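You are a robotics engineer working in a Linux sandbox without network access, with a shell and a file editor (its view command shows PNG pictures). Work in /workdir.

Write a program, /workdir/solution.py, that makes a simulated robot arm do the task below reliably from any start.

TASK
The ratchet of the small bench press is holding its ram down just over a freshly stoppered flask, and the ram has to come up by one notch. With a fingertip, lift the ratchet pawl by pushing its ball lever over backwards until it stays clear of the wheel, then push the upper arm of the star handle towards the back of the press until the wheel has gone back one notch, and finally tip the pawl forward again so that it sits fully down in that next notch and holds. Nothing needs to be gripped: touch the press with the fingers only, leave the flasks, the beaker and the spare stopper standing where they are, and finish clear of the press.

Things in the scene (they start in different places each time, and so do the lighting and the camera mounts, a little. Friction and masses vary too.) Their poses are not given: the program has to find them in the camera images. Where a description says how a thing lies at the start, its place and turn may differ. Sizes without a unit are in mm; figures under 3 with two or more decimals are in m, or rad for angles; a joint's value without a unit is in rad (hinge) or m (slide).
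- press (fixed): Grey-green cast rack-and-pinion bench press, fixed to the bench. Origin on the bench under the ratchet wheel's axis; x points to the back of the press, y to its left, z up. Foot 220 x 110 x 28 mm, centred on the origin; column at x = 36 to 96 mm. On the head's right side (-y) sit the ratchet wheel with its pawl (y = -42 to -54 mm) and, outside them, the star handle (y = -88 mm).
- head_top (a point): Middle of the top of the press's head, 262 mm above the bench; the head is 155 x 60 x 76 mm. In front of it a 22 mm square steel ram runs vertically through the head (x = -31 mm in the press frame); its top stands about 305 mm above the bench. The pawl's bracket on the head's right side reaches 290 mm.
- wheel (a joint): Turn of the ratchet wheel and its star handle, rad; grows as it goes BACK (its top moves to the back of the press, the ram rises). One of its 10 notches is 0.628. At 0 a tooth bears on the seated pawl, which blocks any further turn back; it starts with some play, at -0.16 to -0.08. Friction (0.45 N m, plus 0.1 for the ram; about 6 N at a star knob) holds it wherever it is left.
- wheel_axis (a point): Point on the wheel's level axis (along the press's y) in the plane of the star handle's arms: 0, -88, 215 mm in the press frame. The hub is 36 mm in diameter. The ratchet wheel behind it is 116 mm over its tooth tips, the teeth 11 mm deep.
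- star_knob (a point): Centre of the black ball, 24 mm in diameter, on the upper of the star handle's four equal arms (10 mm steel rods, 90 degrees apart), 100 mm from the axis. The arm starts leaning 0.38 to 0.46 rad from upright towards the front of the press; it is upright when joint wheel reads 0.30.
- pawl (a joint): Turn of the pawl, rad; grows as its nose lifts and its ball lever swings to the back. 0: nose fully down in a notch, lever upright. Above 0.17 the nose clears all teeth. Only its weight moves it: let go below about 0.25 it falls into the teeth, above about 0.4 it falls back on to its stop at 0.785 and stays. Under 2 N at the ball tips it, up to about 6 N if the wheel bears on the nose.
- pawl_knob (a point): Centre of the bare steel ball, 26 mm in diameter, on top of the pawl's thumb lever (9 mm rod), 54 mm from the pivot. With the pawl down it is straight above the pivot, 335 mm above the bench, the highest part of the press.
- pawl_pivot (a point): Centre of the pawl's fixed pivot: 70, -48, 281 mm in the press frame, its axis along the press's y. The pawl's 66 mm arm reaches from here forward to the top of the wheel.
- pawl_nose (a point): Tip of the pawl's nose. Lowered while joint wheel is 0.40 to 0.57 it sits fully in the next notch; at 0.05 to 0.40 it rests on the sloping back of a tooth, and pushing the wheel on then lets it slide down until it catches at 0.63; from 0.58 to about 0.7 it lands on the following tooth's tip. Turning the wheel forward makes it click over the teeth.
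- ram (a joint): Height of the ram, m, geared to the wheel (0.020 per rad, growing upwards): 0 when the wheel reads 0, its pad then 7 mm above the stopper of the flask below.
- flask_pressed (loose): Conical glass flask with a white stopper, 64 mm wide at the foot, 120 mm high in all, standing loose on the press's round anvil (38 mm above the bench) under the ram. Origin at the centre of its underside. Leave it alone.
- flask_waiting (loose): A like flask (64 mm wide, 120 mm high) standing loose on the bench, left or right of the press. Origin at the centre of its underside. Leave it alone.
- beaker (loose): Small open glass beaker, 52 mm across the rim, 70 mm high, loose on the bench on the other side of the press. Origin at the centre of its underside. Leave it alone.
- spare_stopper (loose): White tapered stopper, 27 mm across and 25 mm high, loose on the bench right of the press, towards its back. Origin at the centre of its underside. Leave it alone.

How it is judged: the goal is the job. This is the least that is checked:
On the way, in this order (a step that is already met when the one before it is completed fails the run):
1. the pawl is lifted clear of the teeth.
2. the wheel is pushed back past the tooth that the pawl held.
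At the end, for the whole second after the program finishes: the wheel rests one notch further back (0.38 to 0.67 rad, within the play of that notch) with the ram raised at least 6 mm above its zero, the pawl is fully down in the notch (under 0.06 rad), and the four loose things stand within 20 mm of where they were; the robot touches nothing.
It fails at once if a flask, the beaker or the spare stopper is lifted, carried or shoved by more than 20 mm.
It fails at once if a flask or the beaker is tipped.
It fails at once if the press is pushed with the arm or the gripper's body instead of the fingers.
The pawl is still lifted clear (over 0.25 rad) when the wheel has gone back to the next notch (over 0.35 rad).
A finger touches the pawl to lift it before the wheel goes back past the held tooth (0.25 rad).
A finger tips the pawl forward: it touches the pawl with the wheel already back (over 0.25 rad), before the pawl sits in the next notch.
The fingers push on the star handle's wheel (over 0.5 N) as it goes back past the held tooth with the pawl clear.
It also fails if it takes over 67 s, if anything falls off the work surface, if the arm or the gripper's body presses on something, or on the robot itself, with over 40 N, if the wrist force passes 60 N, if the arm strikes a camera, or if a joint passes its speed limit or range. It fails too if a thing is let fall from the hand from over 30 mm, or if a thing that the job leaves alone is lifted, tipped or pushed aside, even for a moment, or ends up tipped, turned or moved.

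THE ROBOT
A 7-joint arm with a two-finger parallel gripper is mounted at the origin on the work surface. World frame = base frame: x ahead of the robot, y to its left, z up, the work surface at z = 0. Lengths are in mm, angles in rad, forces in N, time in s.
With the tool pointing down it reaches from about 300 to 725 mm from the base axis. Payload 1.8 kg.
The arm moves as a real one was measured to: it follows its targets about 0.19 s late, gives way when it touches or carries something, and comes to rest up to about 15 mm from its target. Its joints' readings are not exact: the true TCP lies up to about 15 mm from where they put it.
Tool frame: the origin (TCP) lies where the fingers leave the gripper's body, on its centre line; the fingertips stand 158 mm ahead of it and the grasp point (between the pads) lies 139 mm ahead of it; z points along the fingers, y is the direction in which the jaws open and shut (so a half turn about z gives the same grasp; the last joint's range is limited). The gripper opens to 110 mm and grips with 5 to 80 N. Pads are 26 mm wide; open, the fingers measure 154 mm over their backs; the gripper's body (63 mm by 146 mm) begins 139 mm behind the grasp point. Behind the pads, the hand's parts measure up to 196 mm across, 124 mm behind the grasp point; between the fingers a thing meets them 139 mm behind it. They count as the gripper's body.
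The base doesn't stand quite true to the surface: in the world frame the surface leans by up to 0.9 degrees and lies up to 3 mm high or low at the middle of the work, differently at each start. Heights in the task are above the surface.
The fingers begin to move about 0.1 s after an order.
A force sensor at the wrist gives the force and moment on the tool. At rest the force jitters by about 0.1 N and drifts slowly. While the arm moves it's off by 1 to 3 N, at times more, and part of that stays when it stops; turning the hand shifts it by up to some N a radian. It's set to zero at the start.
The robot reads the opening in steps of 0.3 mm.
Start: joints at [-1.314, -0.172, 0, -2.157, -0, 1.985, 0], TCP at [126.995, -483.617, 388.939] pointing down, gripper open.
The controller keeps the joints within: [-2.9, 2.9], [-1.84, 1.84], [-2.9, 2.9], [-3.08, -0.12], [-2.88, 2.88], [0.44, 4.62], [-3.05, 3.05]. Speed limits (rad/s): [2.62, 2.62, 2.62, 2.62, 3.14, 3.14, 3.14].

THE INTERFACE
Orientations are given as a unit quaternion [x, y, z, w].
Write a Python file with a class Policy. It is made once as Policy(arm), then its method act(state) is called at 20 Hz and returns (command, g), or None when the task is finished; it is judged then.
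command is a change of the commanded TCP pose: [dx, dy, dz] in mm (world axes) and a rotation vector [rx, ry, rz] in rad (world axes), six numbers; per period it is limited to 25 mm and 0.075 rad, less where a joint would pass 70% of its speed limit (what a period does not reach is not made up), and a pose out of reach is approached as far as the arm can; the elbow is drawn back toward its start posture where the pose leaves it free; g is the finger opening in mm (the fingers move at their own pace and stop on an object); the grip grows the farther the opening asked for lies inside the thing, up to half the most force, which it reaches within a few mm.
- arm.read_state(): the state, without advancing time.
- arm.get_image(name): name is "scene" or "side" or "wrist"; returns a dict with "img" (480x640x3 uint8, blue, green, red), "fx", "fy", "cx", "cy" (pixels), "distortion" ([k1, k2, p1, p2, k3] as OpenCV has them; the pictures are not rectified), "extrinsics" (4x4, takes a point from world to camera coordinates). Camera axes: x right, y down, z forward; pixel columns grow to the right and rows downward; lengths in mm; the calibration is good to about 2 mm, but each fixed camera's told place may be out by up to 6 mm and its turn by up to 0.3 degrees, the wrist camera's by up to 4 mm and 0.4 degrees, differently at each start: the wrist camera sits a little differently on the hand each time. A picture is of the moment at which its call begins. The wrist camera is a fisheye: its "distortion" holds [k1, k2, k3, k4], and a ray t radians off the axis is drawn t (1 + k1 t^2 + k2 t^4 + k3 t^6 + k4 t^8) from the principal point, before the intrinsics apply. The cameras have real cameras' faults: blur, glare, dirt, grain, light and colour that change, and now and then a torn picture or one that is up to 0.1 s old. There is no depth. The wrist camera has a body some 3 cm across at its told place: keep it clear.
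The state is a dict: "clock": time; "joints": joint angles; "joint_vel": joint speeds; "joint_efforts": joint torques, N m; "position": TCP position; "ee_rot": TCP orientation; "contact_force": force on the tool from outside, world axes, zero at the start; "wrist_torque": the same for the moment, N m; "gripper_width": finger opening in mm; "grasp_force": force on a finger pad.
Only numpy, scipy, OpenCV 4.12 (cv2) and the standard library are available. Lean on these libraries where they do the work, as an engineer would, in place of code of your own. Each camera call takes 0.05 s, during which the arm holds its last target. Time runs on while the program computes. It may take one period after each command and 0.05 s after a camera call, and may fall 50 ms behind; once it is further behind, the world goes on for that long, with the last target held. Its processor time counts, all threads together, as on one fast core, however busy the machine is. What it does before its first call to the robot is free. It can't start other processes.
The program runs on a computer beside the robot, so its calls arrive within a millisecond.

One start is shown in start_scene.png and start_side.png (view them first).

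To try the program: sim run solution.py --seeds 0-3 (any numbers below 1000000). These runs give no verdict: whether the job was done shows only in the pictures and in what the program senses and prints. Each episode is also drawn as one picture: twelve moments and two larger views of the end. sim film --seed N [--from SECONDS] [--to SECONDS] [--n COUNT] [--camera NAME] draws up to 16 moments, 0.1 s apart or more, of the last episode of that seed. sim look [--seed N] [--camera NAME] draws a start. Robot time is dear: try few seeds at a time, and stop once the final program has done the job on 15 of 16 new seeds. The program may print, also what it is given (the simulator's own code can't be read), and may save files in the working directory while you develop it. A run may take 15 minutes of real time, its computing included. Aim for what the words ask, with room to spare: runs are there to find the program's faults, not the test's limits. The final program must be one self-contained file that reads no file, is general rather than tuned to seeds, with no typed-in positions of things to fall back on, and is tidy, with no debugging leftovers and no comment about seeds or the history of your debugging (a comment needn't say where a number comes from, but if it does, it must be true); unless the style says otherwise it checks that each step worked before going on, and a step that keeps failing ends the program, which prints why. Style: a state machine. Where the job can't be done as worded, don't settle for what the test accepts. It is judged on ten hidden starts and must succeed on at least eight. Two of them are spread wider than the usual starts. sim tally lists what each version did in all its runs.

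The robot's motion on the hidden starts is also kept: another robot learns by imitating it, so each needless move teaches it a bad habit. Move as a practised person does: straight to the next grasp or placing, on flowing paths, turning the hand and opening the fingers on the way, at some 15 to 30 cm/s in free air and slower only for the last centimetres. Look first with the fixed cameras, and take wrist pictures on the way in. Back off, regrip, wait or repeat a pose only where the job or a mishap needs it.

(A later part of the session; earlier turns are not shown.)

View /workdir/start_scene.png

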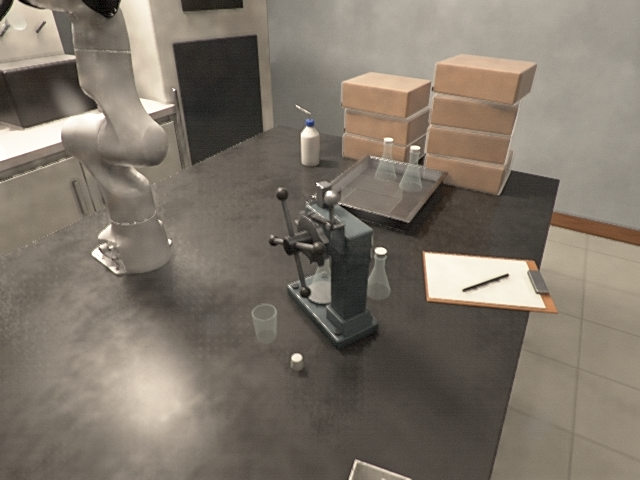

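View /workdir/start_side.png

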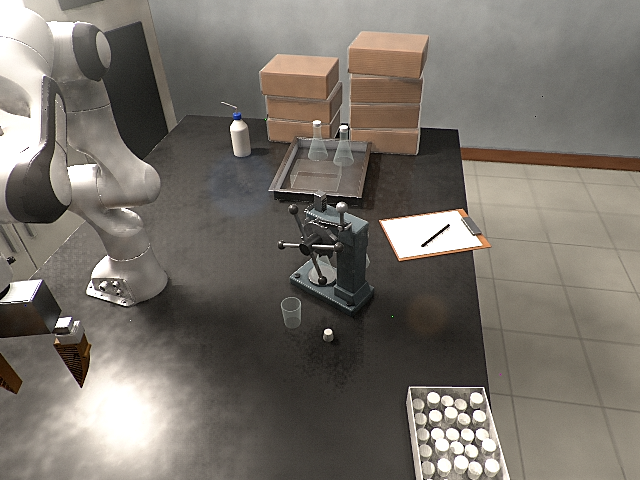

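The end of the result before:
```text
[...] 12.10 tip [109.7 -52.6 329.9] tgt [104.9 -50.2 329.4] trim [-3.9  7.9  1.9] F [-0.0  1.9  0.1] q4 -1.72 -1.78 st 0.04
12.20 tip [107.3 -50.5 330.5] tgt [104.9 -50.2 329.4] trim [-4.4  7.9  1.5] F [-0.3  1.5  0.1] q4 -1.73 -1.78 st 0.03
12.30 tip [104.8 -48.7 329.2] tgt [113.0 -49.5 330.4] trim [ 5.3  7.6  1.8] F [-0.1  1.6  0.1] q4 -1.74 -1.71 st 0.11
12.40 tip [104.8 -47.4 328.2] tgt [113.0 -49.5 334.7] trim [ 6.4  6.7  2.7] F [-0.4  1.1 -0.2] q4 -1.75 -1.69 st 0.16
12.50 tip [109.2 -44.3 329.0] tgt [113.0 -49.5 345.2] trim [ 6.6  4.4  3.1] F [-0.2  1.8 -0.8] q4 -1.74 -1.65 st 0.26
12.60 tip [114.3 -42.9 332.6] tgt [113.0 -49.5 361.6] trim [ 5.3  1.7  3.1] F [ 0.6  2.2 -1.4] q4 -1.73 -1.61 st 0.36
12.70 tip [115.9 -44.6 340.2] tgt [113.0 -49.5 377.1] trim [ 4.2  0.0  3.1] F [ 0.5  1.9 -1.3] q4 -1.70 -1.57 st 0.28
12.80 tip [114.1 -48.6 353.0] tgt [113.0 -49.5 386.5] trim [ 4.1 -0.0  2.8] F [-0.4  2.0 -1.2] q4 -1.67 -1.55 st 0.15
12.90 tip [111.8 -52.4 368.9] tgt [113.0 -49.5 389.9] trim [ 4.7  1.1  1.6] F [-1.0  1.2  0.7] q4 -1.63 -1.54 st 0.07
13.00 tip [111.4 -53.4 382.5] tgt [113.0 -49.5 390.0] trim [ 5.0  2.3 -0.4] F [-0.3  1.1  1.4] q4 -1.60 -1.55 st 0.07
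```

```bash
cd /workdir; sed -n '1,62p' solution.py; echo ...; sed -n '/^def fit_press/,$p' solution.py; python3 -m pyflakes solution.py 2>&1 | head; awk 'length>120' solution.py
```

```text
"""Let the ram of a ratchet bench press up by one notch.

The press is found by matching an edge model of it to the two fixed cameras' pictures.
On the way in, the wrist camera fits the same model relative to the hand, which cancels
the arm's reading errors. Each of the three pushes is made with the flat side of the shut
fingertips, and its result is read from the fixed cameras before going on.

Units are mm, rad, s and N. Paths are those of the fingertip, in the press frame.
"""
from collections import Counter, deque
from enum import Enum, auto

import cv2
import numpy as np
from scipy import ndimage
from scipy.spatial.transform import Rotation, Slerp

cv2.setNumThreads(1)
EX, EY, EZ = np.eye(3)

# Arm and hand
PERIOD = 0.05
MAX_STEP, MAX_TURN = 25.0, 0.075
MAX_JOINT_STEP = 0.6 * PERIOD * np.array([2.62, 2.62, 2.62, 2.62, 3.14, 3.14, 3.14])
# Modified Denavit-Hartenberg rows (a, d, twist in quarter turns); the last link ends at the TCP.
LINKS = ((0, 333, 0), (0, 0, -1), (0, 316, 1), (82.5, 0, 1), (-82.5, 384, -1), (0, 0, 1), (88, 190.5, 1))
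FINGER_LENGTH = 158.0
FINGER_HALF_WIDTH = 13.0
FINGER_GAP = 4.0
UPRIGHT_REACH = 668.0       # farther from the base than this, the fingers lean outwards
REACH_PER_RAD = 400.0

# Motion
TRAVEL_SPEED, HOP_SPEED, NEAR_SPEED, PUSH_SPEED, LAST_SPEED = 290.0, 200.0, 110.0, 60.0, 28.0
ACCELERATION = 600.0
ARM_DELAY, ARM_SMOOTHING = 0.10, 0.075      # the arm follows as a delay and two first-order lags
TRIM_TIME, TRIM_LIMIT = 0.10, 45.0          # correction for what that model leaves out
TRACKING_GAIN = 0.5
HEADROOM = 24.0             # of the fingertip over the pawl's ball, the press's highest part
RUN_UP = 13.0               # gap between finger and ball where a push begins
RELEASE = 7.0               # how far the finger comes off a ball after a push
OVERLAP = 14.0              # how far the fingertip reaches past the ball's centre as a push ends
FORCE_LIMIT = 20.0

# Vision: least matches that count as having seen a thing
SEARCH_MATCH, SIGHT_MATCH, LEVER_MATCH, FINGER_MATCH = 0.10, 0.24, 0.12, 0.3
SIGHT_RANGE = 260.0         # wrist pictures are taken this near the work

# Job
WHEEL_START, WHEEL_GOAL = -0.12, 0.485
WHEEL_READY = (0.425, 0.55)     # safely inside the range where the pawl drops fully
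WHEEL_IN_NOTCH = (0.39, 0.66)
FINGER_GIVE = 0.02              # by how much the wheel stays behind the loaded finger
NUDGE = 0.2                     # a smaller shortfall is made up without lifting the finger
PAWL_PUSHED_BACK, PAWL_PUSHED_FORWARD = 0.52, 0.11
PAWL_STAYS_UP, PAWL_SEATED, PAWL_STOP = 0.45, 0.06, 0.785
MAX_TRIES = 4
TIME_LIMIT = 55.0


def unit(v):
    return v / (np.linalg.norm(v, axis=-1, keepdims=True) + 1e-9)
...
def fit_press(view, pose, wheel, pawl, spread, passes=2):
    """Refine the press's pose and joints in one view. Returns the pose, wheel and pawl."""
    for _ in range(passes):
        edges, owner = press_edges(pose.to_local(view.eye), wheel, pawl, 9.0, 3.0)
        joints = [np.cross(EY, edges[:, :3] - lever.pivot) * owner[:, k:k + 1]
                  for k, lever in enumerate((STAR, PAWL))]
        centre = pose.to_world(WORK_CENTRE)
        change = view.align(pose, edges, centre, spread, joints)
        pose, wheel, pawl = pose.moved(change[:3], change[3:6], centre), wheel + change[6], pawl + change[7]
    return pose, wheel, pawl


def read_lever(views, poses, lever, angles):
    """The angle at which a lever matches the fixed views best, and that match."""
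    scores = 0.0
    for view, pose in zip(views, poses):
        edges = lever.edges(angles, pose.to_local(view.eye), 2.5 * lever.arms)
        pixels, normals = view.draw(pose, edges.reshape(-1, 6))
        scores = scores + sample(view.field, pixels[None], normals).reshape(len(angles), -1).mean(1) / len(views)
    scores = ndimage.gaussian_filter1d(scores, 1.0)
    return angles[scores.argmax()], scores.max()


def wrist_camera_offset(view, hand, opening):
    """How far the wrist camera sits from its told place (tool frame), from the open pads' outline."""
    edges = []
    for y in (-opening / 2, opening / 2):
        corners = [np.array([s * FINGER_HALF_WIDTH, y, z])
                   for s, z in ((1, 90.0), (1, FINGER_LENGTH), (-1, FINGER_LENGTH), (-1, 90.0))]
        edges += [line_edge(a, b, step) for a, b, step in zip(corners, corners[1:], (2.0, 0.7, 2.0))]
    edges, seen = np.vstack(edges), hand
    for reach in (12.0, 4.0):
        change = view.align(seen, edges, view.eye, [3.0] * 3 + [0.004] * 3, reach=reach)
        seen = seen.moved(change[:3], change[3:], view.eye)
    tip = FINGER_LENGTH * EZ
    return tip - hand.to_local(seen.to_world(tip)), view.match(seen, edges)


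def sight_press(view, hand, pose, wheel, pawl):
    """The press's pose from a wrist view, starting from a pose up to 30 mm out, and its match."""
    mask = view.mask_hand(hand)
    edges, _ = press_edges(pose.to_local(view.eye), wheel, pawl, 8.0, 4.0)
    edges = edges[edges[:, 2] > HEAD[0, 2]]      # the upper parts alone: the lean is not known yet
    pixels, normals = view.draw(pose, edges)
    free = cv2.remap(mask, pixels[None].astype(np.float32), None, cv2.INTER_NEAREST)[0] > 0
    if free.mean() < 0.4:
        return pose, 0.0
    points = pose.to_world(edges[free, :3])
    pixels, normals = pixels[free], normals[free]
    flow = np.array([view.project(points + e) - pixels for e in np.eye(3)])
    across = np.arange(-30.0, 30.1, 2.0)
    shifts = np.stack(np.meshgrid(across, across, (-16.0, -8.0, 0.0, 8.0, 16.0)), -1).reshape(-1, 3)
    scores = sample(cv2.GaussianBlur(view.field, (0, 0), 1.2), pixels + np.tensordot(shifts, flow, 1), normals)
    pose = Pose(pose.turn, pose.place + shifts[scores.mean(1).argmax()])
    pose, wheel, pawl = fit_press(view, pose, wheel, pawl, [8.0] * 3 + [0.012, 0.012, 0.02, 0.01, 0.02])
    return pose, view.match(pose, press_edges(pose.to_local(view.eye), wheel, pawl, 10.0, 5.0)[0]) / free.mean()


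# ---------------------------------------------------------------- motion

class Path:
    """A timed path from rest to rest through waypoints, with rounded corners.

    Each waypoint is (point, top speed on the way to it, length over which its corner is rounded).
    """

    def __init__(self, start, waypoints):
        corners = np.array([start] + [w[0] for w in waypoints])
        legs = np.linalg.norm(np.diff(corners, axis=0), axis=1)
        heading = unit(np.diff(corners, axis=0))
        points, limits, marks = [corners[0]], [0.0], []
        for k, (corner, speed, rounding) in enumerate(waypoints):
            last = k + 1 == len(waypoints)
            cut = 0.0 if last else min(rounding, 0.5 * legs[k], 0.5 * legs[k + 1])
            entry = corner - cut * heading[k]
            count = int(np.linalg.norm(entry - points[-1]))
            piece = list(np.linspace(points[-1], entry, count + 1)[1:])
            marks.append(len(points) + count - 1)
            if cut > 0.5:
                u = np.linspace(0, 1, int(cut) + 3)[1:, None]
                piece += list((1 - u) ** 2 * entry + 2 * u * (1 - u) * corner
                              + u ** 2 * (corner + cut * heading[k + 1]))
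            points += piece
            limits += [speed] * len(piece)
        self.points = np.array(points)
        steps = np.diff(self.points, axis=0)
        lengths = np.linalg.norm(steps, axis=1)
        bend = np.linalg.norm(np.diff(unit(steps), axis=0), axis=1) / (lengths[1:] + 1e-6)
        speeds = np.minimum(limits, np.r_[0.0, np.sqrt(ACCELERATION / (bend + 1e-6)), 0.0])
        distance = np.r_[0.0, np.cumsum(lengths)]
        speeds = np.sqrt((speeds ** 2 + 2 * ACCELERATION * np.abs(distance[:, None] - distance)).min(1))
        self.times = np.r_[0.0, np.cumsum(2 * lengths / (speeds[1:] + speeds[:-1] + 1e-6))]
        self.arrivals = self.times[marks]
        self.duration = self.times[-1]
        self.ground = np.r_[0.0, np.cumsum(np.linalg.norm(steps[:, :2], axis=1))]

    def covered(self, time):
        """Level distance travelled by then."""
        return np.interp(time, self.times, self.ground)

    def at(self, time):
        return np.array([np.interp(time, self.times, column) for column in self.points.T])


def kinematics(joints):
    """The TCP's pose, and its shift and turn per rad of each joint (6 x 7)."""
    turn, place, axes, origins = np.eye(3), np.zeros(3), [], []
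    for (a, d, twist), angle in zip(LINKS, joints):
        place = place + a * turn[:, 0]
        turn = turn @ cv2.Rodrigues(twist * np.pi / 2 * EX)[0] @ cv2.Rodrigues(angle * EZ)[0]
        place = place + d * turn[:, 2]
        axes.append(turn[:, 2])
        origins.append(place)
    return Pose(Rotation.from_matrix(turn), place), np.hstack([np.cross(axes, place - np.array(origins)), axes]).T


class Hand:
    """Turns fingertip targets into commands, and trims away the arm's sag and friction.

    The controller drops whatever part of a command is too fast, so no step asks for more than
    it takes; that keeps the commanded pose known.
    """

    def __init__(self, state):
        self.command = Pose(Rotation.from_quat(state["ee_rot"]), state["position"])
        self.joints = np.array(state["joints"], float)      # a posture that gives the commanded pose
        self.strain = 0.0               # share of the joints' pace that the last command used
        self.sense(state)
        self.let_go(np.zeros(3))

    def sense(self, state):
        self.clock, self.force = state["clock"], np.asarray(state["contact_force"])
        self.pose = Pose(Rotation.from_quat(state["ee_rot"]), state["position"])
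        self.tip = self.pose.to_world(FINGER_LENGTH * EZ)

    def let_go(self, trim):
        """Stop pressing: start afresh from where the fingertip is, with the given trim."""
        self.target, self.trim = self.tip, trim
        self.halfway = self.expected = np.array([self.tip + trim, self.tip])
        self.sent = deque([(self.clock, self.expected)], maxlen=8)

    def advance_model(self, dt):
        """Where an ideal arm would be by now: row 0 following the commands, row 1 the targets."""
        share = 1 - np.exp(-dt / 10 / ARM_SMOOTHING)
        for moment in self.clock - ARM_DELAY - dt * np.linspace(0.95, 0.05, 10):
            due = next((p for t, p in reversed(self.sent) if t <= moment), self.sent[0][1])
            self.halfway = self.halfway + share * (due - self.halfway)
            self.expected = self.expected + share * (self.halfway - self.expected)

    def steer(self, target, turn):
        """The command that moves the fingertip to target with the tool turned as given."""
        dt = self.clock - self.sent[-1][0]
        self.advance_model(dt)
        disturbance, error = self.expected - self.tip
        self.trim = limited(self.trim + (1 - np.exp(-dt / TRIM_TIME)) * (disturbance - self.trim), TRIM_LIMIT)
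        self.target = target
        aim = target + self.trim + TRACKING_GAIN * limited(error, 6.0)

        step = self.command.step_to(Pose(turn, aim - turn.apply(FINGER_LENGTH * EZ)))
        posture, jacobian = kinematics(self.joints)
        inverse = np.linalg.pinv(jacobian)
        demand = max(np.abs(inverse @ step / MAX_JOINT_STEP).max(), np.linalg.norm(step[:3]) / MAX_STEP,
                     np.linalg.norm(step[3:]) / MAX_TURN)
        self.strain = demand * PERIOD / max(dt, PERIOD)
        step /= max(demand, 1.0)
        self.command = self.command.moved(step[:3], step[3:], self.command.place)
        self.joints += inverse @ posture.step_to(self.command)
        self.sent.append((self.clock, np.array([self.command.to_world(FINGER_LENGTH * EZ), target])))
        return step, FINGER_GAP


def tool_turn(press, point):
    """Tool turn in the press frame for working at a point of it.

    The fingers point down with their flat sides to the back and front; the wrist camera is at
    the back. They lean away from the robot as far as reaching the point needs.
    """
    outward = press.to_world(point) * (1, 1, 0)
    lean = max(np.linalg.norm(outward) - UPRIGHT_REACH, 0.0) / REACH_PER_RAD
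    axis = press.turn.apply(np.cross(unit(outward), EZ), inverse=True)
    return Rotation.from_rotvec(lean * axis) * Rotation.from_rotvec(np.pi * EX)


def push_points(lever, start, end, turn):
    """Fingertip places that roll the lever's upper ball from one angle to another.

    Forward pushes go uphill, so the finger rises faster than the ball rolls: friction then
    helps the lever over instead of locking it.
    """
    face, _, finger = turn.as_matrix().T
    angles = np.linspace(start, end, 2 + int(abs(end - start) * lever.length / 10.0))
    overlap = OVERLAP + (1.0 if end > start else 2.4) * lever.ball_radius * np.abs(end - angles)
    standoff = np.sign(end - start) * (lever.ball_radius + FINGER_HALF_WIDTH)
    return lever.balls(angles)[:, 0] - standoff * face + overlap[:, None] * finger


# ---------------------------------------------------------------- the job

class State(Enum):
    LOOK = auto()
    LIFT_PAWL = auto()
    TURN_WHEEL = auto()
    DROP_PAWL = auto()
    WITHDRAW = auto()
    DONE = auto()


class Failure(Exception):
    """The job cannot go on; the message says why."""


class Policy:
    def __init__(self, arm):
        self.arm = arm
        self.hand = None
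        self.press = None               # the pose that paths are followed in
        self.level_turn = None          # the press's turn by the fixed cameras
        self.fixed_poses = []           # the press's pose as each fixed camera has it
        self.sightings = deque(maxlen=9)
        self.camera_offset = np.zeros(3)
        self.wheel, self.pawl, self.pawl_zero = WHEEL_START, 0.0, 0.0
        self.wheel_bias = 0.0           # by how much earlier pushes left the wheel short
        self.last_push = None           # (lever, sense) while the finger is still at a ball
        self.free_trim = np.zeros(3)    # the hand's trim just before the last push
        self.tries = Counter()
        self.commands = self.run()

    def act(self, state):
        if self.hand is None:
            self.hand = Hand(state)
        self.hand.sense(state)
        return next(self.commands, None)

    def run(self):
        """The state machine. Each state yields commands and returns the state that follows it."""
        handlers = {State.LOOK: self.look, State.LIFT_PAWL: self.lift_pawl, State.TURN_WHEEL: self.turn_wheel,
                    State.DROP_PAWL: self.drop_pawl, State.WITHDRAW: self.withdraw}
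        state = State.LOOK
        try:
            while state is not State.DONE:
                self.tries[state] += 1
                if state is not State.WITHDRAW and self.tries[state] > MAX_TRIES:
                    raise Failure(f"no success in {MAX_TRIES} tries")
                if self.hand.clock > TIME_LIMIT:
                    raise Failure("out of time")
                state = yield from handlers[state]()
            print(f"Done: wheel at {self.wheel:.2f} rad, pawl at {self.pawl:.2f} rad.")
        except Failure as failure:
            print(f"Giving up in {state.name}: {failure} (wheel {self.wheel:.2f}, pawl {self.pawl:.2f}).")
            if self.last_push:
                yield from self.move_clear()

    # States

    def look(self):
        views = self.fixed_views()
        pose, match = search_press(views)
        if match < SEARCH_MATCH:
            print("The fixed cameras do not show the press.")
            yield np.zeros(6), self.arm.read_state()["gripper_width"]
            return State.LOOK
        fits = [fit_press(view, pose, WHEEL_START, 0.0, [8, 8, 5, 0.006, 0.006, 0.05, 0.03, 0.001], 3)
                for view in views]
        self.fixed_poses = [fit[0] for fit in fits]
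        self.wheel = np.mean([fit[1] for fit in fits])
        self.pawl_zero, _ = read_lever(views, self.fixed_poses, PAWL, np.arange(-0.05, 0.051, 0.01))
        self.level_turn = Rotation.from_rotvec(np.mean([p.turn.as_rotvec() for p in self.fixed_poses], 0) * EZ)
        self.press = Pose(self.level_turn, np.mean([p.place for p in self.fixed_poses], 0) * (1, 1, 0))
        self.calibrate_wrist_camera()
        return State.LIFT_PAWL

    def lift_pawl(self):
        aim = PAWL_PUSHED_BACK + 0.08 * (self.tries[State.LIFT_PAWL] - 1)
        yield from self.push(PAWL, self.pawl, aim)
        state = self.check(State.TURN_WHEEL)
        return State.WITHDRAW if state is State.LIFT_PAWL else state

    def turn_wheel(self):
        extra = self.wheel_bias + np.sign(WHEEL_GOAL - self.wheel) * FINGER_GIVE
        yield from self.push(STAR, self.wheel + self.wheel_bias, WHEEL_GOAL + extra)
        state = self.check(State.DROP_PAWL)
        if abs(WHEEL_GOAL - self.wheel) < NUDGE:
            self.wheel_bias += WHEEL_GOAL - self.wheel
        return state

    def drop_pawl(self):
        aim = PAWL_PUSHED_FORWARD - 0.06 * (self.tries[State.DROP_PAWL] - 1)
        yield from self.push(PAWL, max(self.pawl, aim + 0.05), aim)
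        return State.WITHDRAW

    def withdraw(self):
        yield from self.move_clear()
        return self.check(State.DONE)

    def check(self, hoped):
        """Read the wheel and the pawl from the fixed cameras and choose the next state.

        Any other than the hoped-for one has to be borne out by a second pair of pictures.
        """
        state = None
        for _ in range(MAX_TRIES):
            views = self.fixed_views()
            wheel, wheel_match = read_lever(views, self.fixed_poses, STAR, np.arange(-0.3, 1.0, 0.0125))
            pawl, pawl_match = read_lever(views, self.fixed_poses, PAWL, np.arange(-0.08, 0.88, 0.0125))
            if min(wheel_match, pawl_match) > LEVER_MATCH:
                pawl -= self.pawl_zero
                self.wheel, self.pawl = wheel, PAWL_STOP if pawl > PAWL_STAYS_UP else pawl
                previous, state = state, self.next_state()
                if state in (hoped, previous):
                    return state
        if self.last_push:
            return State.WITHDRAW       # the fingers may be in the way
        raise Failure("the fixed cameras do not show the wheel and the pawl clearly")

    def next_state(self):
        if self.pawl < PAWL_SEATED and WHEEL_IN_NOTCH[0] < self.wheel < WHEEL_IN_NOTCH[1]:
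            return State.WITHDRAW if self.last_push else State.DONE
        if WHEEL_READY[0] < self.wheel < WHEEL_READY[1]:
            return State.DROP_PAWL
        return State.TURN_WHEEL if self.pawl > PAWL_STAYS_UP else State.LIFT_PAWL

    # Looking

    def fixed_views(self):
        return [View(self.arm.get_image(name)) for name in ("scene", "side")]

    def calibrate_wrist_camera(self):
        """Find the wrist camera's place on the hand while the fingers are still open."""
        for _ in range(MAX_TRIES):
            state = self.arm.read_state()
            self.hand.sense(state)
            view = View(self.arm.get_image("wrist"), fisheye=True)
            offset, match = wrist_camera_offset(view, self.hand.pose, state["gripper_width"])
            if match > FINGER_MATCH and np.linalg.norm(offset) < 8.0:
                self.camera_offset = offset
                return
        print("The wrist camera does not show the pads clearly; using its told place.")

    def take_sighting(self):
        hand = self.hand.pose
        view = View(self.arm.get_image("wrist"), fisheye=True)
        view.eye = view.eye + hand.turn.apply(self.camera_offset)
        centre = self.press.to_world(WORK_CENTRE)
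        guess = Pose(self.level_turn, centre - self.level_turn.apply(WORK_CENTRE))
        pose, match = sight_press(view, hand, guess, self.wheel, self.pawl)
        if match > SIGHT_MATCH:
            self.sightings.append(np.r_[pose.to_world(WORK_CENTRE), pose.turn.as_rotvec()])

    def ease_to_sightings(self, share):
        """Move the working pose of the press a share of the way to the recent sightings' median."""
        if len(self.sightings) >= 3:
            seen = np.median(self.sightings, axis=0)
            centre = self.press.to_world(WORK_CENTRE)
            rotvec = (Rotation.from_rotvec(seen[3:]) * self.press.turn.inv()).as_rotvec()
            self.press = self.press.moved(share * (seen[:3] - centre), share * rotvec, centre)

    # Moving

    def push(self, lever, start, end):
        """Go over the press to a lever's ball and push it from one angle to another, in one movement."""
        sense = np.sign(end - start)
        turn = tool_turn(self.press, lever.balls(max(start, end))[0] - sense * 30.0 * EX)
        points = push_points(lever, start, end, turn)
        last_leg = [(points[-1], LAST_SPEED, 0.0)]
        here = self.press.to_local(self.hand.target)
        if lever is STAR and self.last_push == (lever, sense) and abs(end - start) < NUDGE:
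            arrived = yield from self.follow(Path(here, last_leg), turn, sense=sense)
        else:
            run_up = points[0] - sense * RUN_UP * turn.apply(EX)
            route = self.way_over(here, run_up - 5.0 * sense * EX)
            descent = len(route) - 1
            route += [(run_up, NEAR_SPEED, 10.0)] + [(point, PUSH_SPEED, 5.0) for point in points[:-1]]
            path = Path(here, route + last_leg)
            arrived = yield from self.follow(path, turn, path.arrivals[descent], path.arrivals[descent + 1], sense)
        self.last_push = (lever, sense)
        hand, along = self.hand, self.press.turn.apply(sense * EX)
        load = hand.trim - self.free_trim
        hand.let_go(hand.trim - (along * (load @ along) if arrived else load))
        yield hand.steer(hand.tip - RELEASE * along, hand.command.turn)

    def way_over(self, here, point):
        """Waypoints that lead from here, over the top of the press, to above a point."""
        height = PAWL.balls(self.pawl)[0, 2] + PAWL.ball_radius + HEADROOM
        above = np.array([point[0], point[1], height])
        route = []
        if np.linalg.norm(above - here) > SIGHT_RANGE:
            inbound = unit((above - here) * (1, 1, 0))
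            route.append((above - 170.0 * inbound + 20.0 * EZ, TRAVEL_SPEED, 80.0))
        elif here[2] < height - 2.0:
            route.append((np.array([here[0], here[1], height]), HOP_SPEED, 28.0))
        return route + [(above, HOP_SPEED, 28.0)]

    def move_clear(self):
        here = self.press.to_local(self.hand.target)
        clear = np.array([here[0], here[1], PAWL.balls(0.0)[0, 2] + 55.0])
        path = Path(here, [(clear, HOP_SPEED, 0.0)])
        self.last_push = None
        yield from self.follow(path, self.press.turn.inv() * self.hand.command.turn)

    def follow(self, path, turn, descent=0.0, run_up=0.0, sense=0.0):
        """Follow a path and return whether the arm got to its end. Stops short if the force gets too high.

        The hand has its new turn (press frame) by the time descent, and goes no further before the
        wrist camera has seen the press. Wrist pictures are taken up to the time run_up.
        sense is the direction along the press's x in which the path ends pushing, if it does.
        """
        hand = self.hand
        turning = Slerp([0, 1], Rotation.concatenate([self.press.turn.inv() * hand.command.turn, turn]))
        hand.sense(self.arm.read_state())
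        began, waited = hand.clock, 0.0
        while True:
            near = np.linalg.norm(self.press.to_local(hand.tip) - WORK_CENTRE) < SIGHT_RANGE
            approaching = hand.clock - began < run_up
            looking = approaching and near and hand.strain < 0.5
            if approaching:
                self.free_trim = hand.trim
            if looking:
                self.take_sighting()
                self.ease_to_sightings(0.4)
                hand.sense(self.arm.read_state())
            time = hand.clock - began + (PERIOD if looking else PERIOD / 2)
            if descent and time > descent and len(self.sightings) < 3:
                began, waited, time = began + time - descent, waited + time - descent, descent
                if waited > 3.0:
                    raise Failure("the wrist camera does not show the press")
            if sense and np.linalg.norm(hand.force) > FORCE_LIMIT:
                print("The finger is blocked; stopping the push.")
                return False
            target = self.press.to_world(path.at(time))
            if time > path.duration:
                miss = self.press.turn.apply(target - hand.tip, inverse=True)
                arrived = sense * miss[0] < 1.5 if sense else np.linalg.norm(miss) < 8.0
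                if arrived or time > path.duration + 1.0:
                    return arrived
            share = min(path.covered(time) / (path.covered(descent) + 1e-6), 1.0) if descent else 1.0
            yield hand.steer(target, self.press.turn * turning(share))
```

```bash
cd /workdir; python3 - <<'E'
exec(open('ed.py').read())
rep("count = int(np.linalg.norm(entry - points[-1]))","count = max(int(np.linalg.norm(entry - points[-1])), 2 if last else 0)")
rep("the flat side of the shut\nfingertips, and its result is read from the fixed cameras before going on.","the flat side of the all but\nshut fingertips, and its result is read from the fixed cameras before going on.")
save()
E
python3 -c "
from solution import *
for d in (0,.5,1.5,30): print(Path(np.zeros(3),[(d*EZ,100,0)]).duration)"
sim run solution.py --seeds 100-107 | grep -v 'printed'
```

```text
0.0
0.05773502358562942
0.09999999666666677
0.4668027294972473
seed 100: ran (13.89 s, 0.34 s of it while the program computed)
  peaks (forces smoothed over 0.04 s; joint_speed as a share of its limit): {'wrist_N': 7.37, 'joint_speed': 0.36}
    Done: wheel at 0.49 rad, pawl at 0.00 rad.
seed 101: ran (13.87 s, 0.57 s of it while the program computed)
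  peaks (forces smoothed over 0.04 s; joint_speed as a share of its limit): {'wrist_N': 7.38, 'joint_speed': 0.47}
    Done: wheel at 0.49 rad, pawl at 0.00 rad.
seed 102: ran (14.22 s, 0.52 s of it while the program computed)
  peaks (forces smoothed over 0.04 s; joint_speed as a share of its limit): {'wrist_N': 7.51, 'joint_speed': 0.44}
    Done: wheel at 0.49 rad, pawl at -0.01 rad.
seed 103: ran (13.57 s, 0.32 s of it while the program computed)
  peaks (forces smoothed over 0.04 s; joint_speed as a share of its limit): {'wrist_N': 6.82, 'joint_speed': 0.37}
    Done: wheel at 0.50 rad, pawl at -0.01 rad.
seed 104: ran (14.33 s, 0.43 s of it while the program computed)
  peaks (forces smoothed over 0.04 s; joint_speed as a share of its limit): {'wrist_N': 7.47, 'joint_speed': 0.35}
    Done: wheel at 0.50 rad, pawl at -0.00 rad.
seed 105: ran (14.93 s, 0.43 s of it while the program computed)
  peaks (forces smoothed over 0.04 s; joint_speed as a share of its limit): {'wrist_N': 6.92, 'joint_speed': 0.38}
    Done: wheel at 0.49 rad, pawl at -0.01 rad.
seed 106: ran (13.57 s, 0.53 s of it while the program computed)
  peaks (forces smoothed over 0.04 s; joint_speed as a share of its limit): {'wrist_N': 7.47, 'joint_speed': 0.39}
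    Done: wheel at 0.50 rad, pawl at 0.01 rad.
seed 107: ran (14.22 s, 0.57 s of it while the program computed)
  peaks (forces smoothed over 0.04 s; joint_speed as a share of its limit): {'wrist_N': 8.47, 'joint_speed': 0.3}
    Done: wheel at 0.50 rad, pawl at 0.00 rad.
seed 100 drawn, picture: /workdir/pics/film_46_100.png
seed 101 drawn, picture: /workdir/pics/film_46_101.png
seed 102 drawn, picture: /workdir/pics/film_46_102.png
seed 103 drawn, picture: /workdir/pics/film_46_103.png
seed 104 drawn, picture: /workdir/pics/film_46_104.png
seed 105 drawn, picture: /workdir/pics/film_46_105.png
seed 106 drawn, picture: /workdir/pics/film_46_106.png
seed 107 drawn, picture: /workdir/pics/film_46_107.png
8 run
```

```bash
cd /workdir; sim run solution.py --seeds 108-115 | grep -v 'printed\|drawn'; python3 - <<'E'
import cv2,glob,numpy as np
T=[cv2.resize(cv2.imread(glob.glob(f'pics/film_*_{s}.png')[-1])[675:,600:][20:380,140:500],(480,480),interpolation=cv2.INTER_CUBIC) for s in range(100,116)]
cv2.imwrite('pics/ends.png',np.vstack([np.hstack(T[k:k+4]) for k in range(0,16,4)]))
E
sim film --seed 107 --from 3.5 --to 13 --n 16 --camera side; sim tally
```

View /workdir/pics/ends.png

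```text
seed 108: ran (14.16 s, 0.46 s of it while the program computed)
  peaks (forces smoothed over 0.04 s; joint_speed as a share of its limit): {'wrist_N': 6.88, 'joint_speed': 0.37}
    Done: wheel at 0.49 rad, pawl at -0.01 rad.
seed 109: ran (14.17 s, 0.52 s of it while the program computed)
  peaks (forces smoothed over 0.04 s; joint_speed as a share of its limit): {'wrist_N': 8.35, 'joint_speed': 0.41}
    Done: wheel at 0.50 rad, pawl at -0.01 rad.
seed 110: ran (14.19 s, 0.39 s of it while the program computed)
  peaks (forces smoothed over 0.04 s; joint_speed as a share of its limit): {'wrist_N': 8.92, 'joint_speed': 0.32}
    Done: wheel at 0.49 rad, pawl at 0.01 rad.
seed 111: ran (14.35 s, 0.85 s of it while the program computed)
  peaks (forces smoothed over 0.04 s; joint_speed as a share of its limit): {'wrist_N': 6.95, 'joint_speed': 0.36}
    Done: wheel at 0.48 rad, pawl at -0.02 rad.
seed 112: ran (14.3 s, 0.55 s of it while the program computed)
  peaks (forces smoothed over 0.04 s; joint_speed as a share of its limit): {'wrist_N': 7.81, 'joint_speed': 0.37}
    Done: wheel at 0.50 rad, pawl at 0.00 rad.
seed 113: ran (13.48 s, 0.58 s of it while the program computed)
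  peaks (forces smoothed over 0.04 s; joint_speed as a share of its limit): {'wrist_N': 7.38, 'joint_speed': 0.32}
    Done: wheel at 0.50 rad, pawl at -0.01 rad.
seed 114: ran (13.9 s, 0.55 s of it while the program computed)
  peaks (forces smoothed over 0.04 s; joint_speed as a share of its limit): {'wrist_N': 7.23, 'joint_speed': 0.29}
    Done: wheel at 0.51 rad, pawl at -0.00 rad.
seed 115: ran (14.51 s, 0.46 s of it while the program computed)
  peaks (forces smoothed over 0.04 s; joint_speed as a share of its limit): {'wrist_N': 6.82, 'joint_speed': 0.44}
    Done: wheel at 0.49 rad, pawl at -0.01 rad.
8 run
picture: /workdir/pics/part_1_107.png
versions 1-1: 2 runs
version 2, probe.py: 10 runs, on seeds 2-11; peak wrist force 0 N, highest fall 0 mm, largest shift of a thing to be left alone 0 mm
version 3, probe2.py: 3 runs, on seeds 0-2; peak wrist force 1 N, highest fall 0 mm, largest shift of a thing to be left alone 0 mm
version 4, probe2.py: 3 runs, on seeds 0-1,5; peak wrist force 1 N, highest fall 0 mm, largest shift of a thing to be left alone 0 mm
version 5, dev.py: 1 runs, on seeds 0; peak wrist force 7 N, highest fall 0 mm, largest shift of a thing to be left alone 0 mm
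version 6, dev.py: 4 runs, on seeds 0-3; peak wrist force 10 N, highest fall 0 mm, largest shift of a thing to be left alone 0 mm
version 7, dev.py: 3 runs, on seeds 2-4; peak wrist force 8 N, highest fall 0 mm, largest shift of a thing to be left alone 0 mm
version 8, dev.py: 7 runs, on seeds 5-11; peak wrist force 9 N, highest fall 0 mm, largest shift of a thing to be left alone 0 mm
version 9, faultA.py: 1 runs, on seeds 6; peak wrist force 8 N, highest fall 0 mm, largest shift of a thing to be left alone 0 mm
version 10, faultB.py: 1 runs, on seeds 9; peak wrist force 8 N, highest fall 0 mm, largest shift of a thing to be left alone 0 mm
version 11, lean.py: 1 runs, on seeds 10; peak wrist force 16 N, highest fall 0 mm, largest shift of a thing to be left alone 0 mm
version 12, lean.py: 2 runs, on seeds 9-10; peak wrist force 8 N, highest fall 0 mm, largest shift of a thing to be left alone 0 mm
version 13, solution.py as it stands: 16 runs, on seeds 100-115; peak wrist force 9 N, highest fall 0 mm, largest shift of a thing to be left alone 0 mm
```

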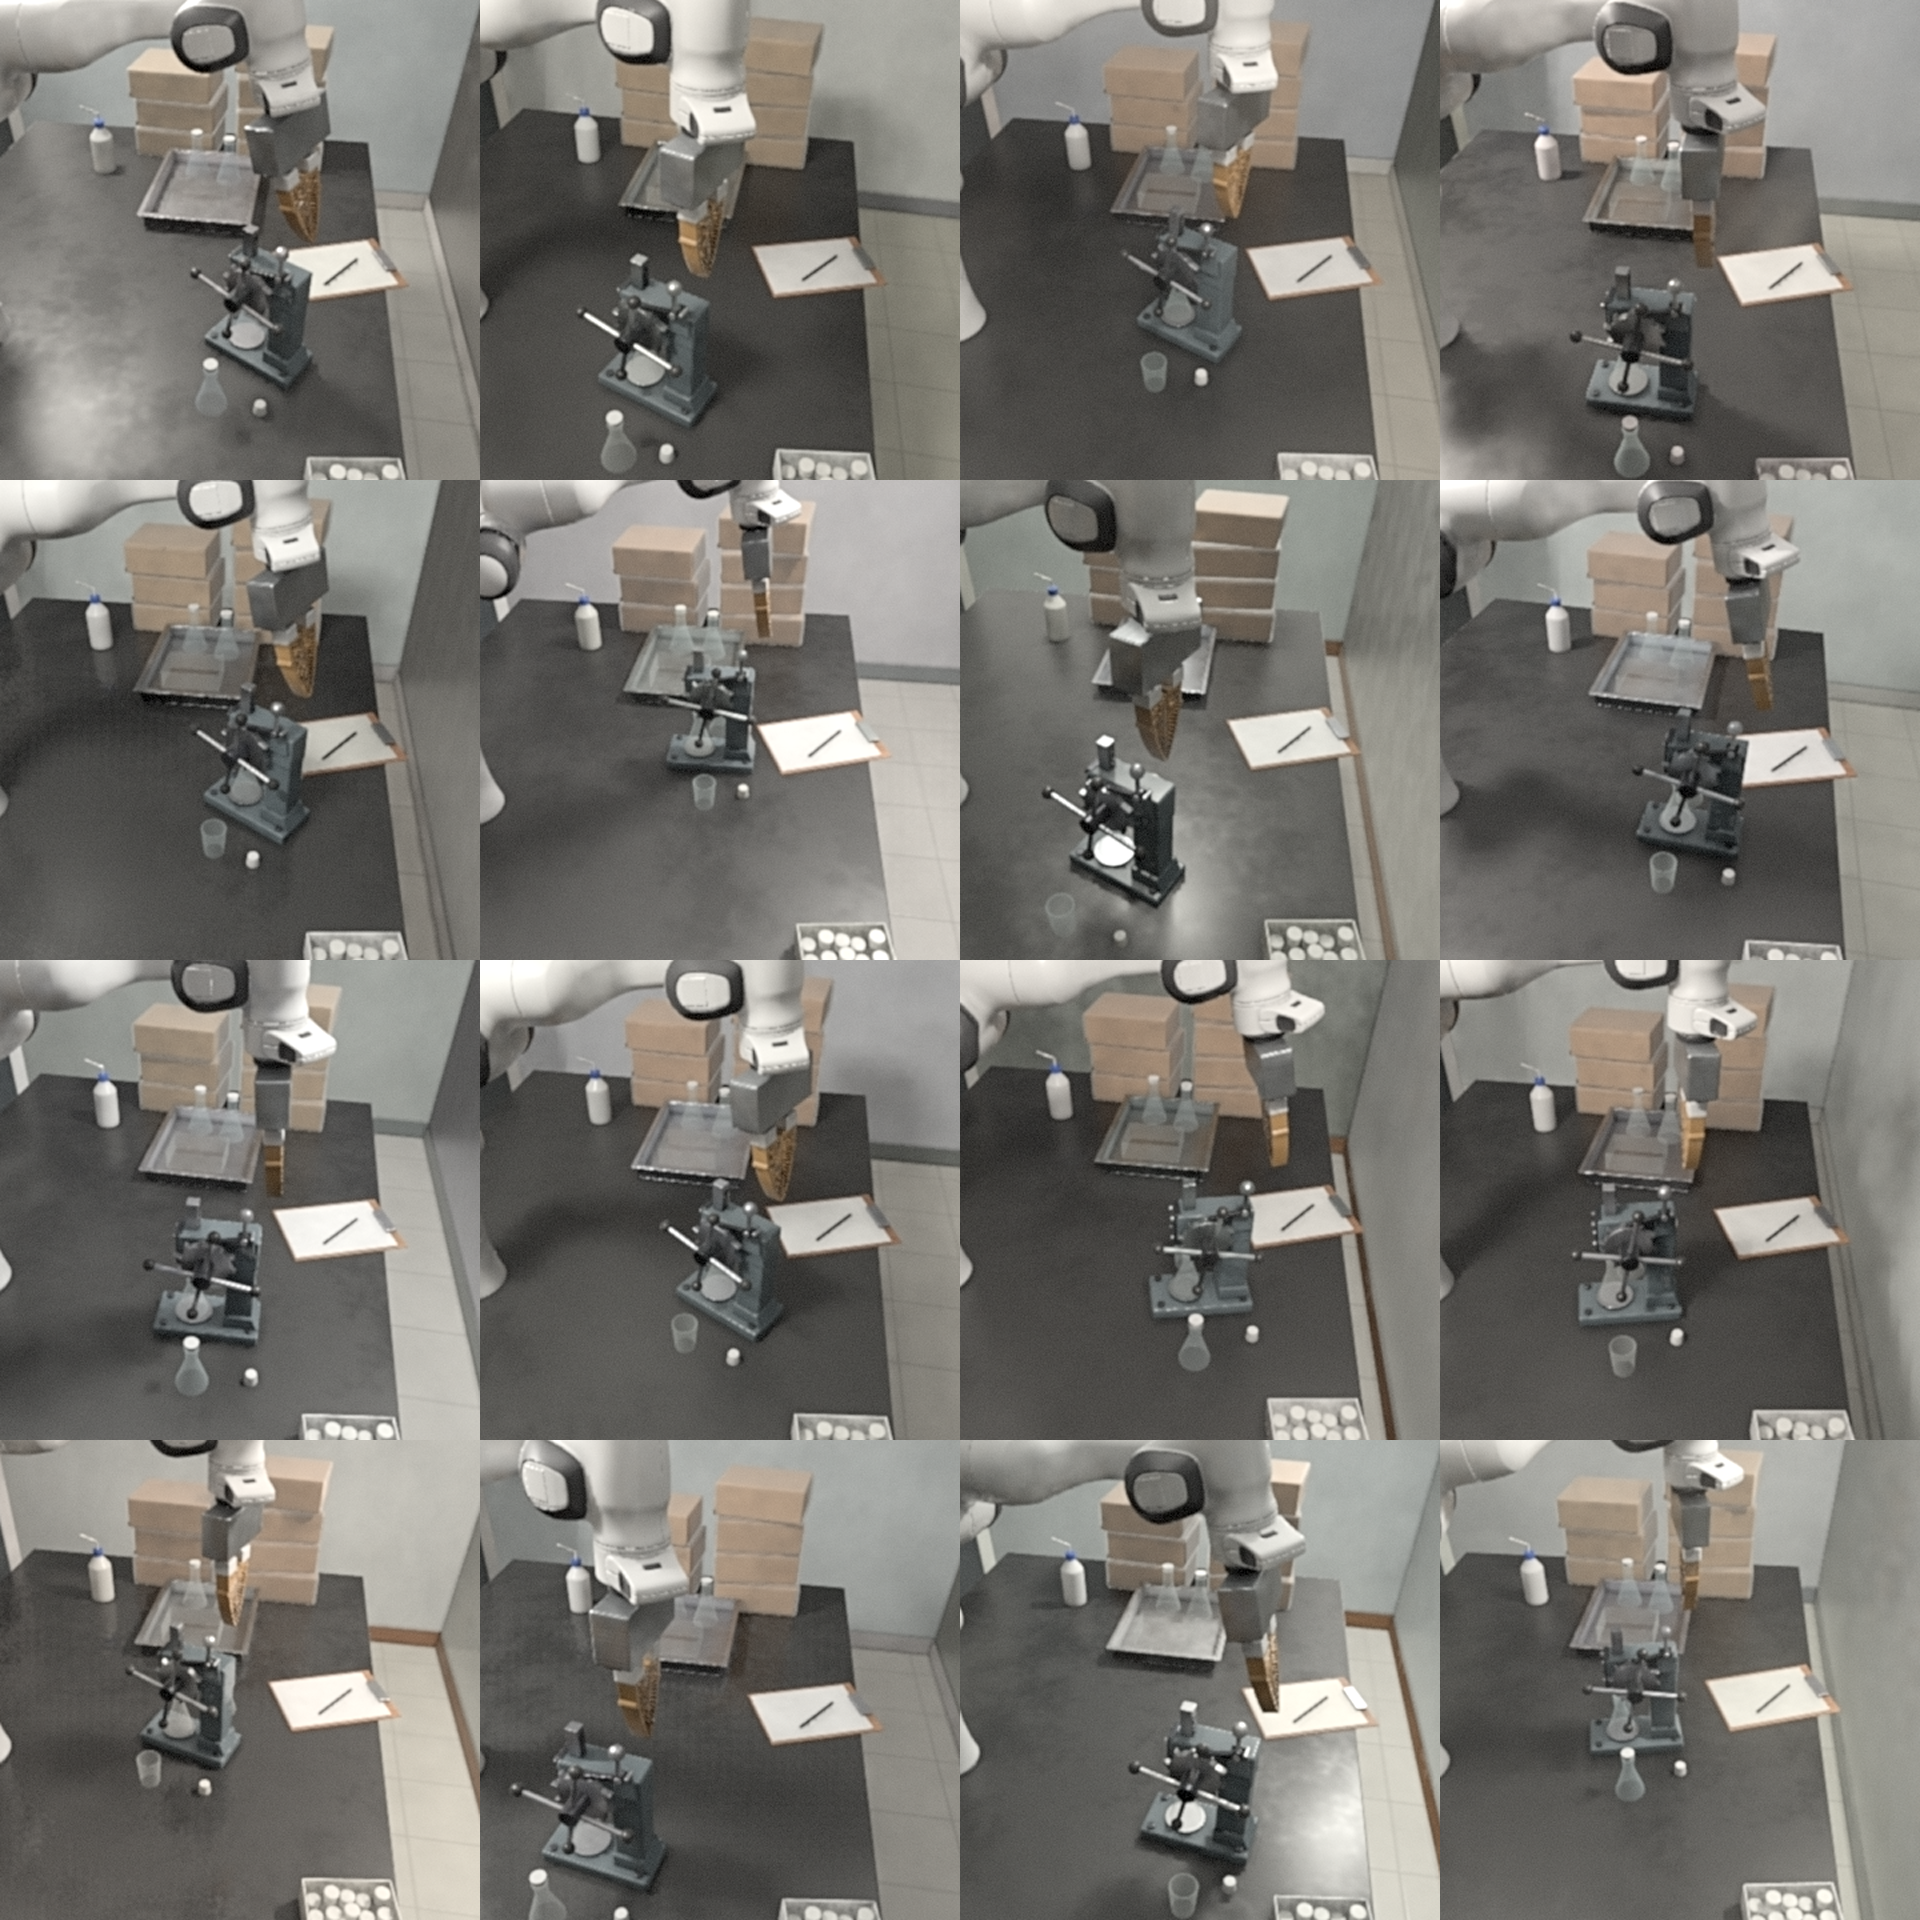

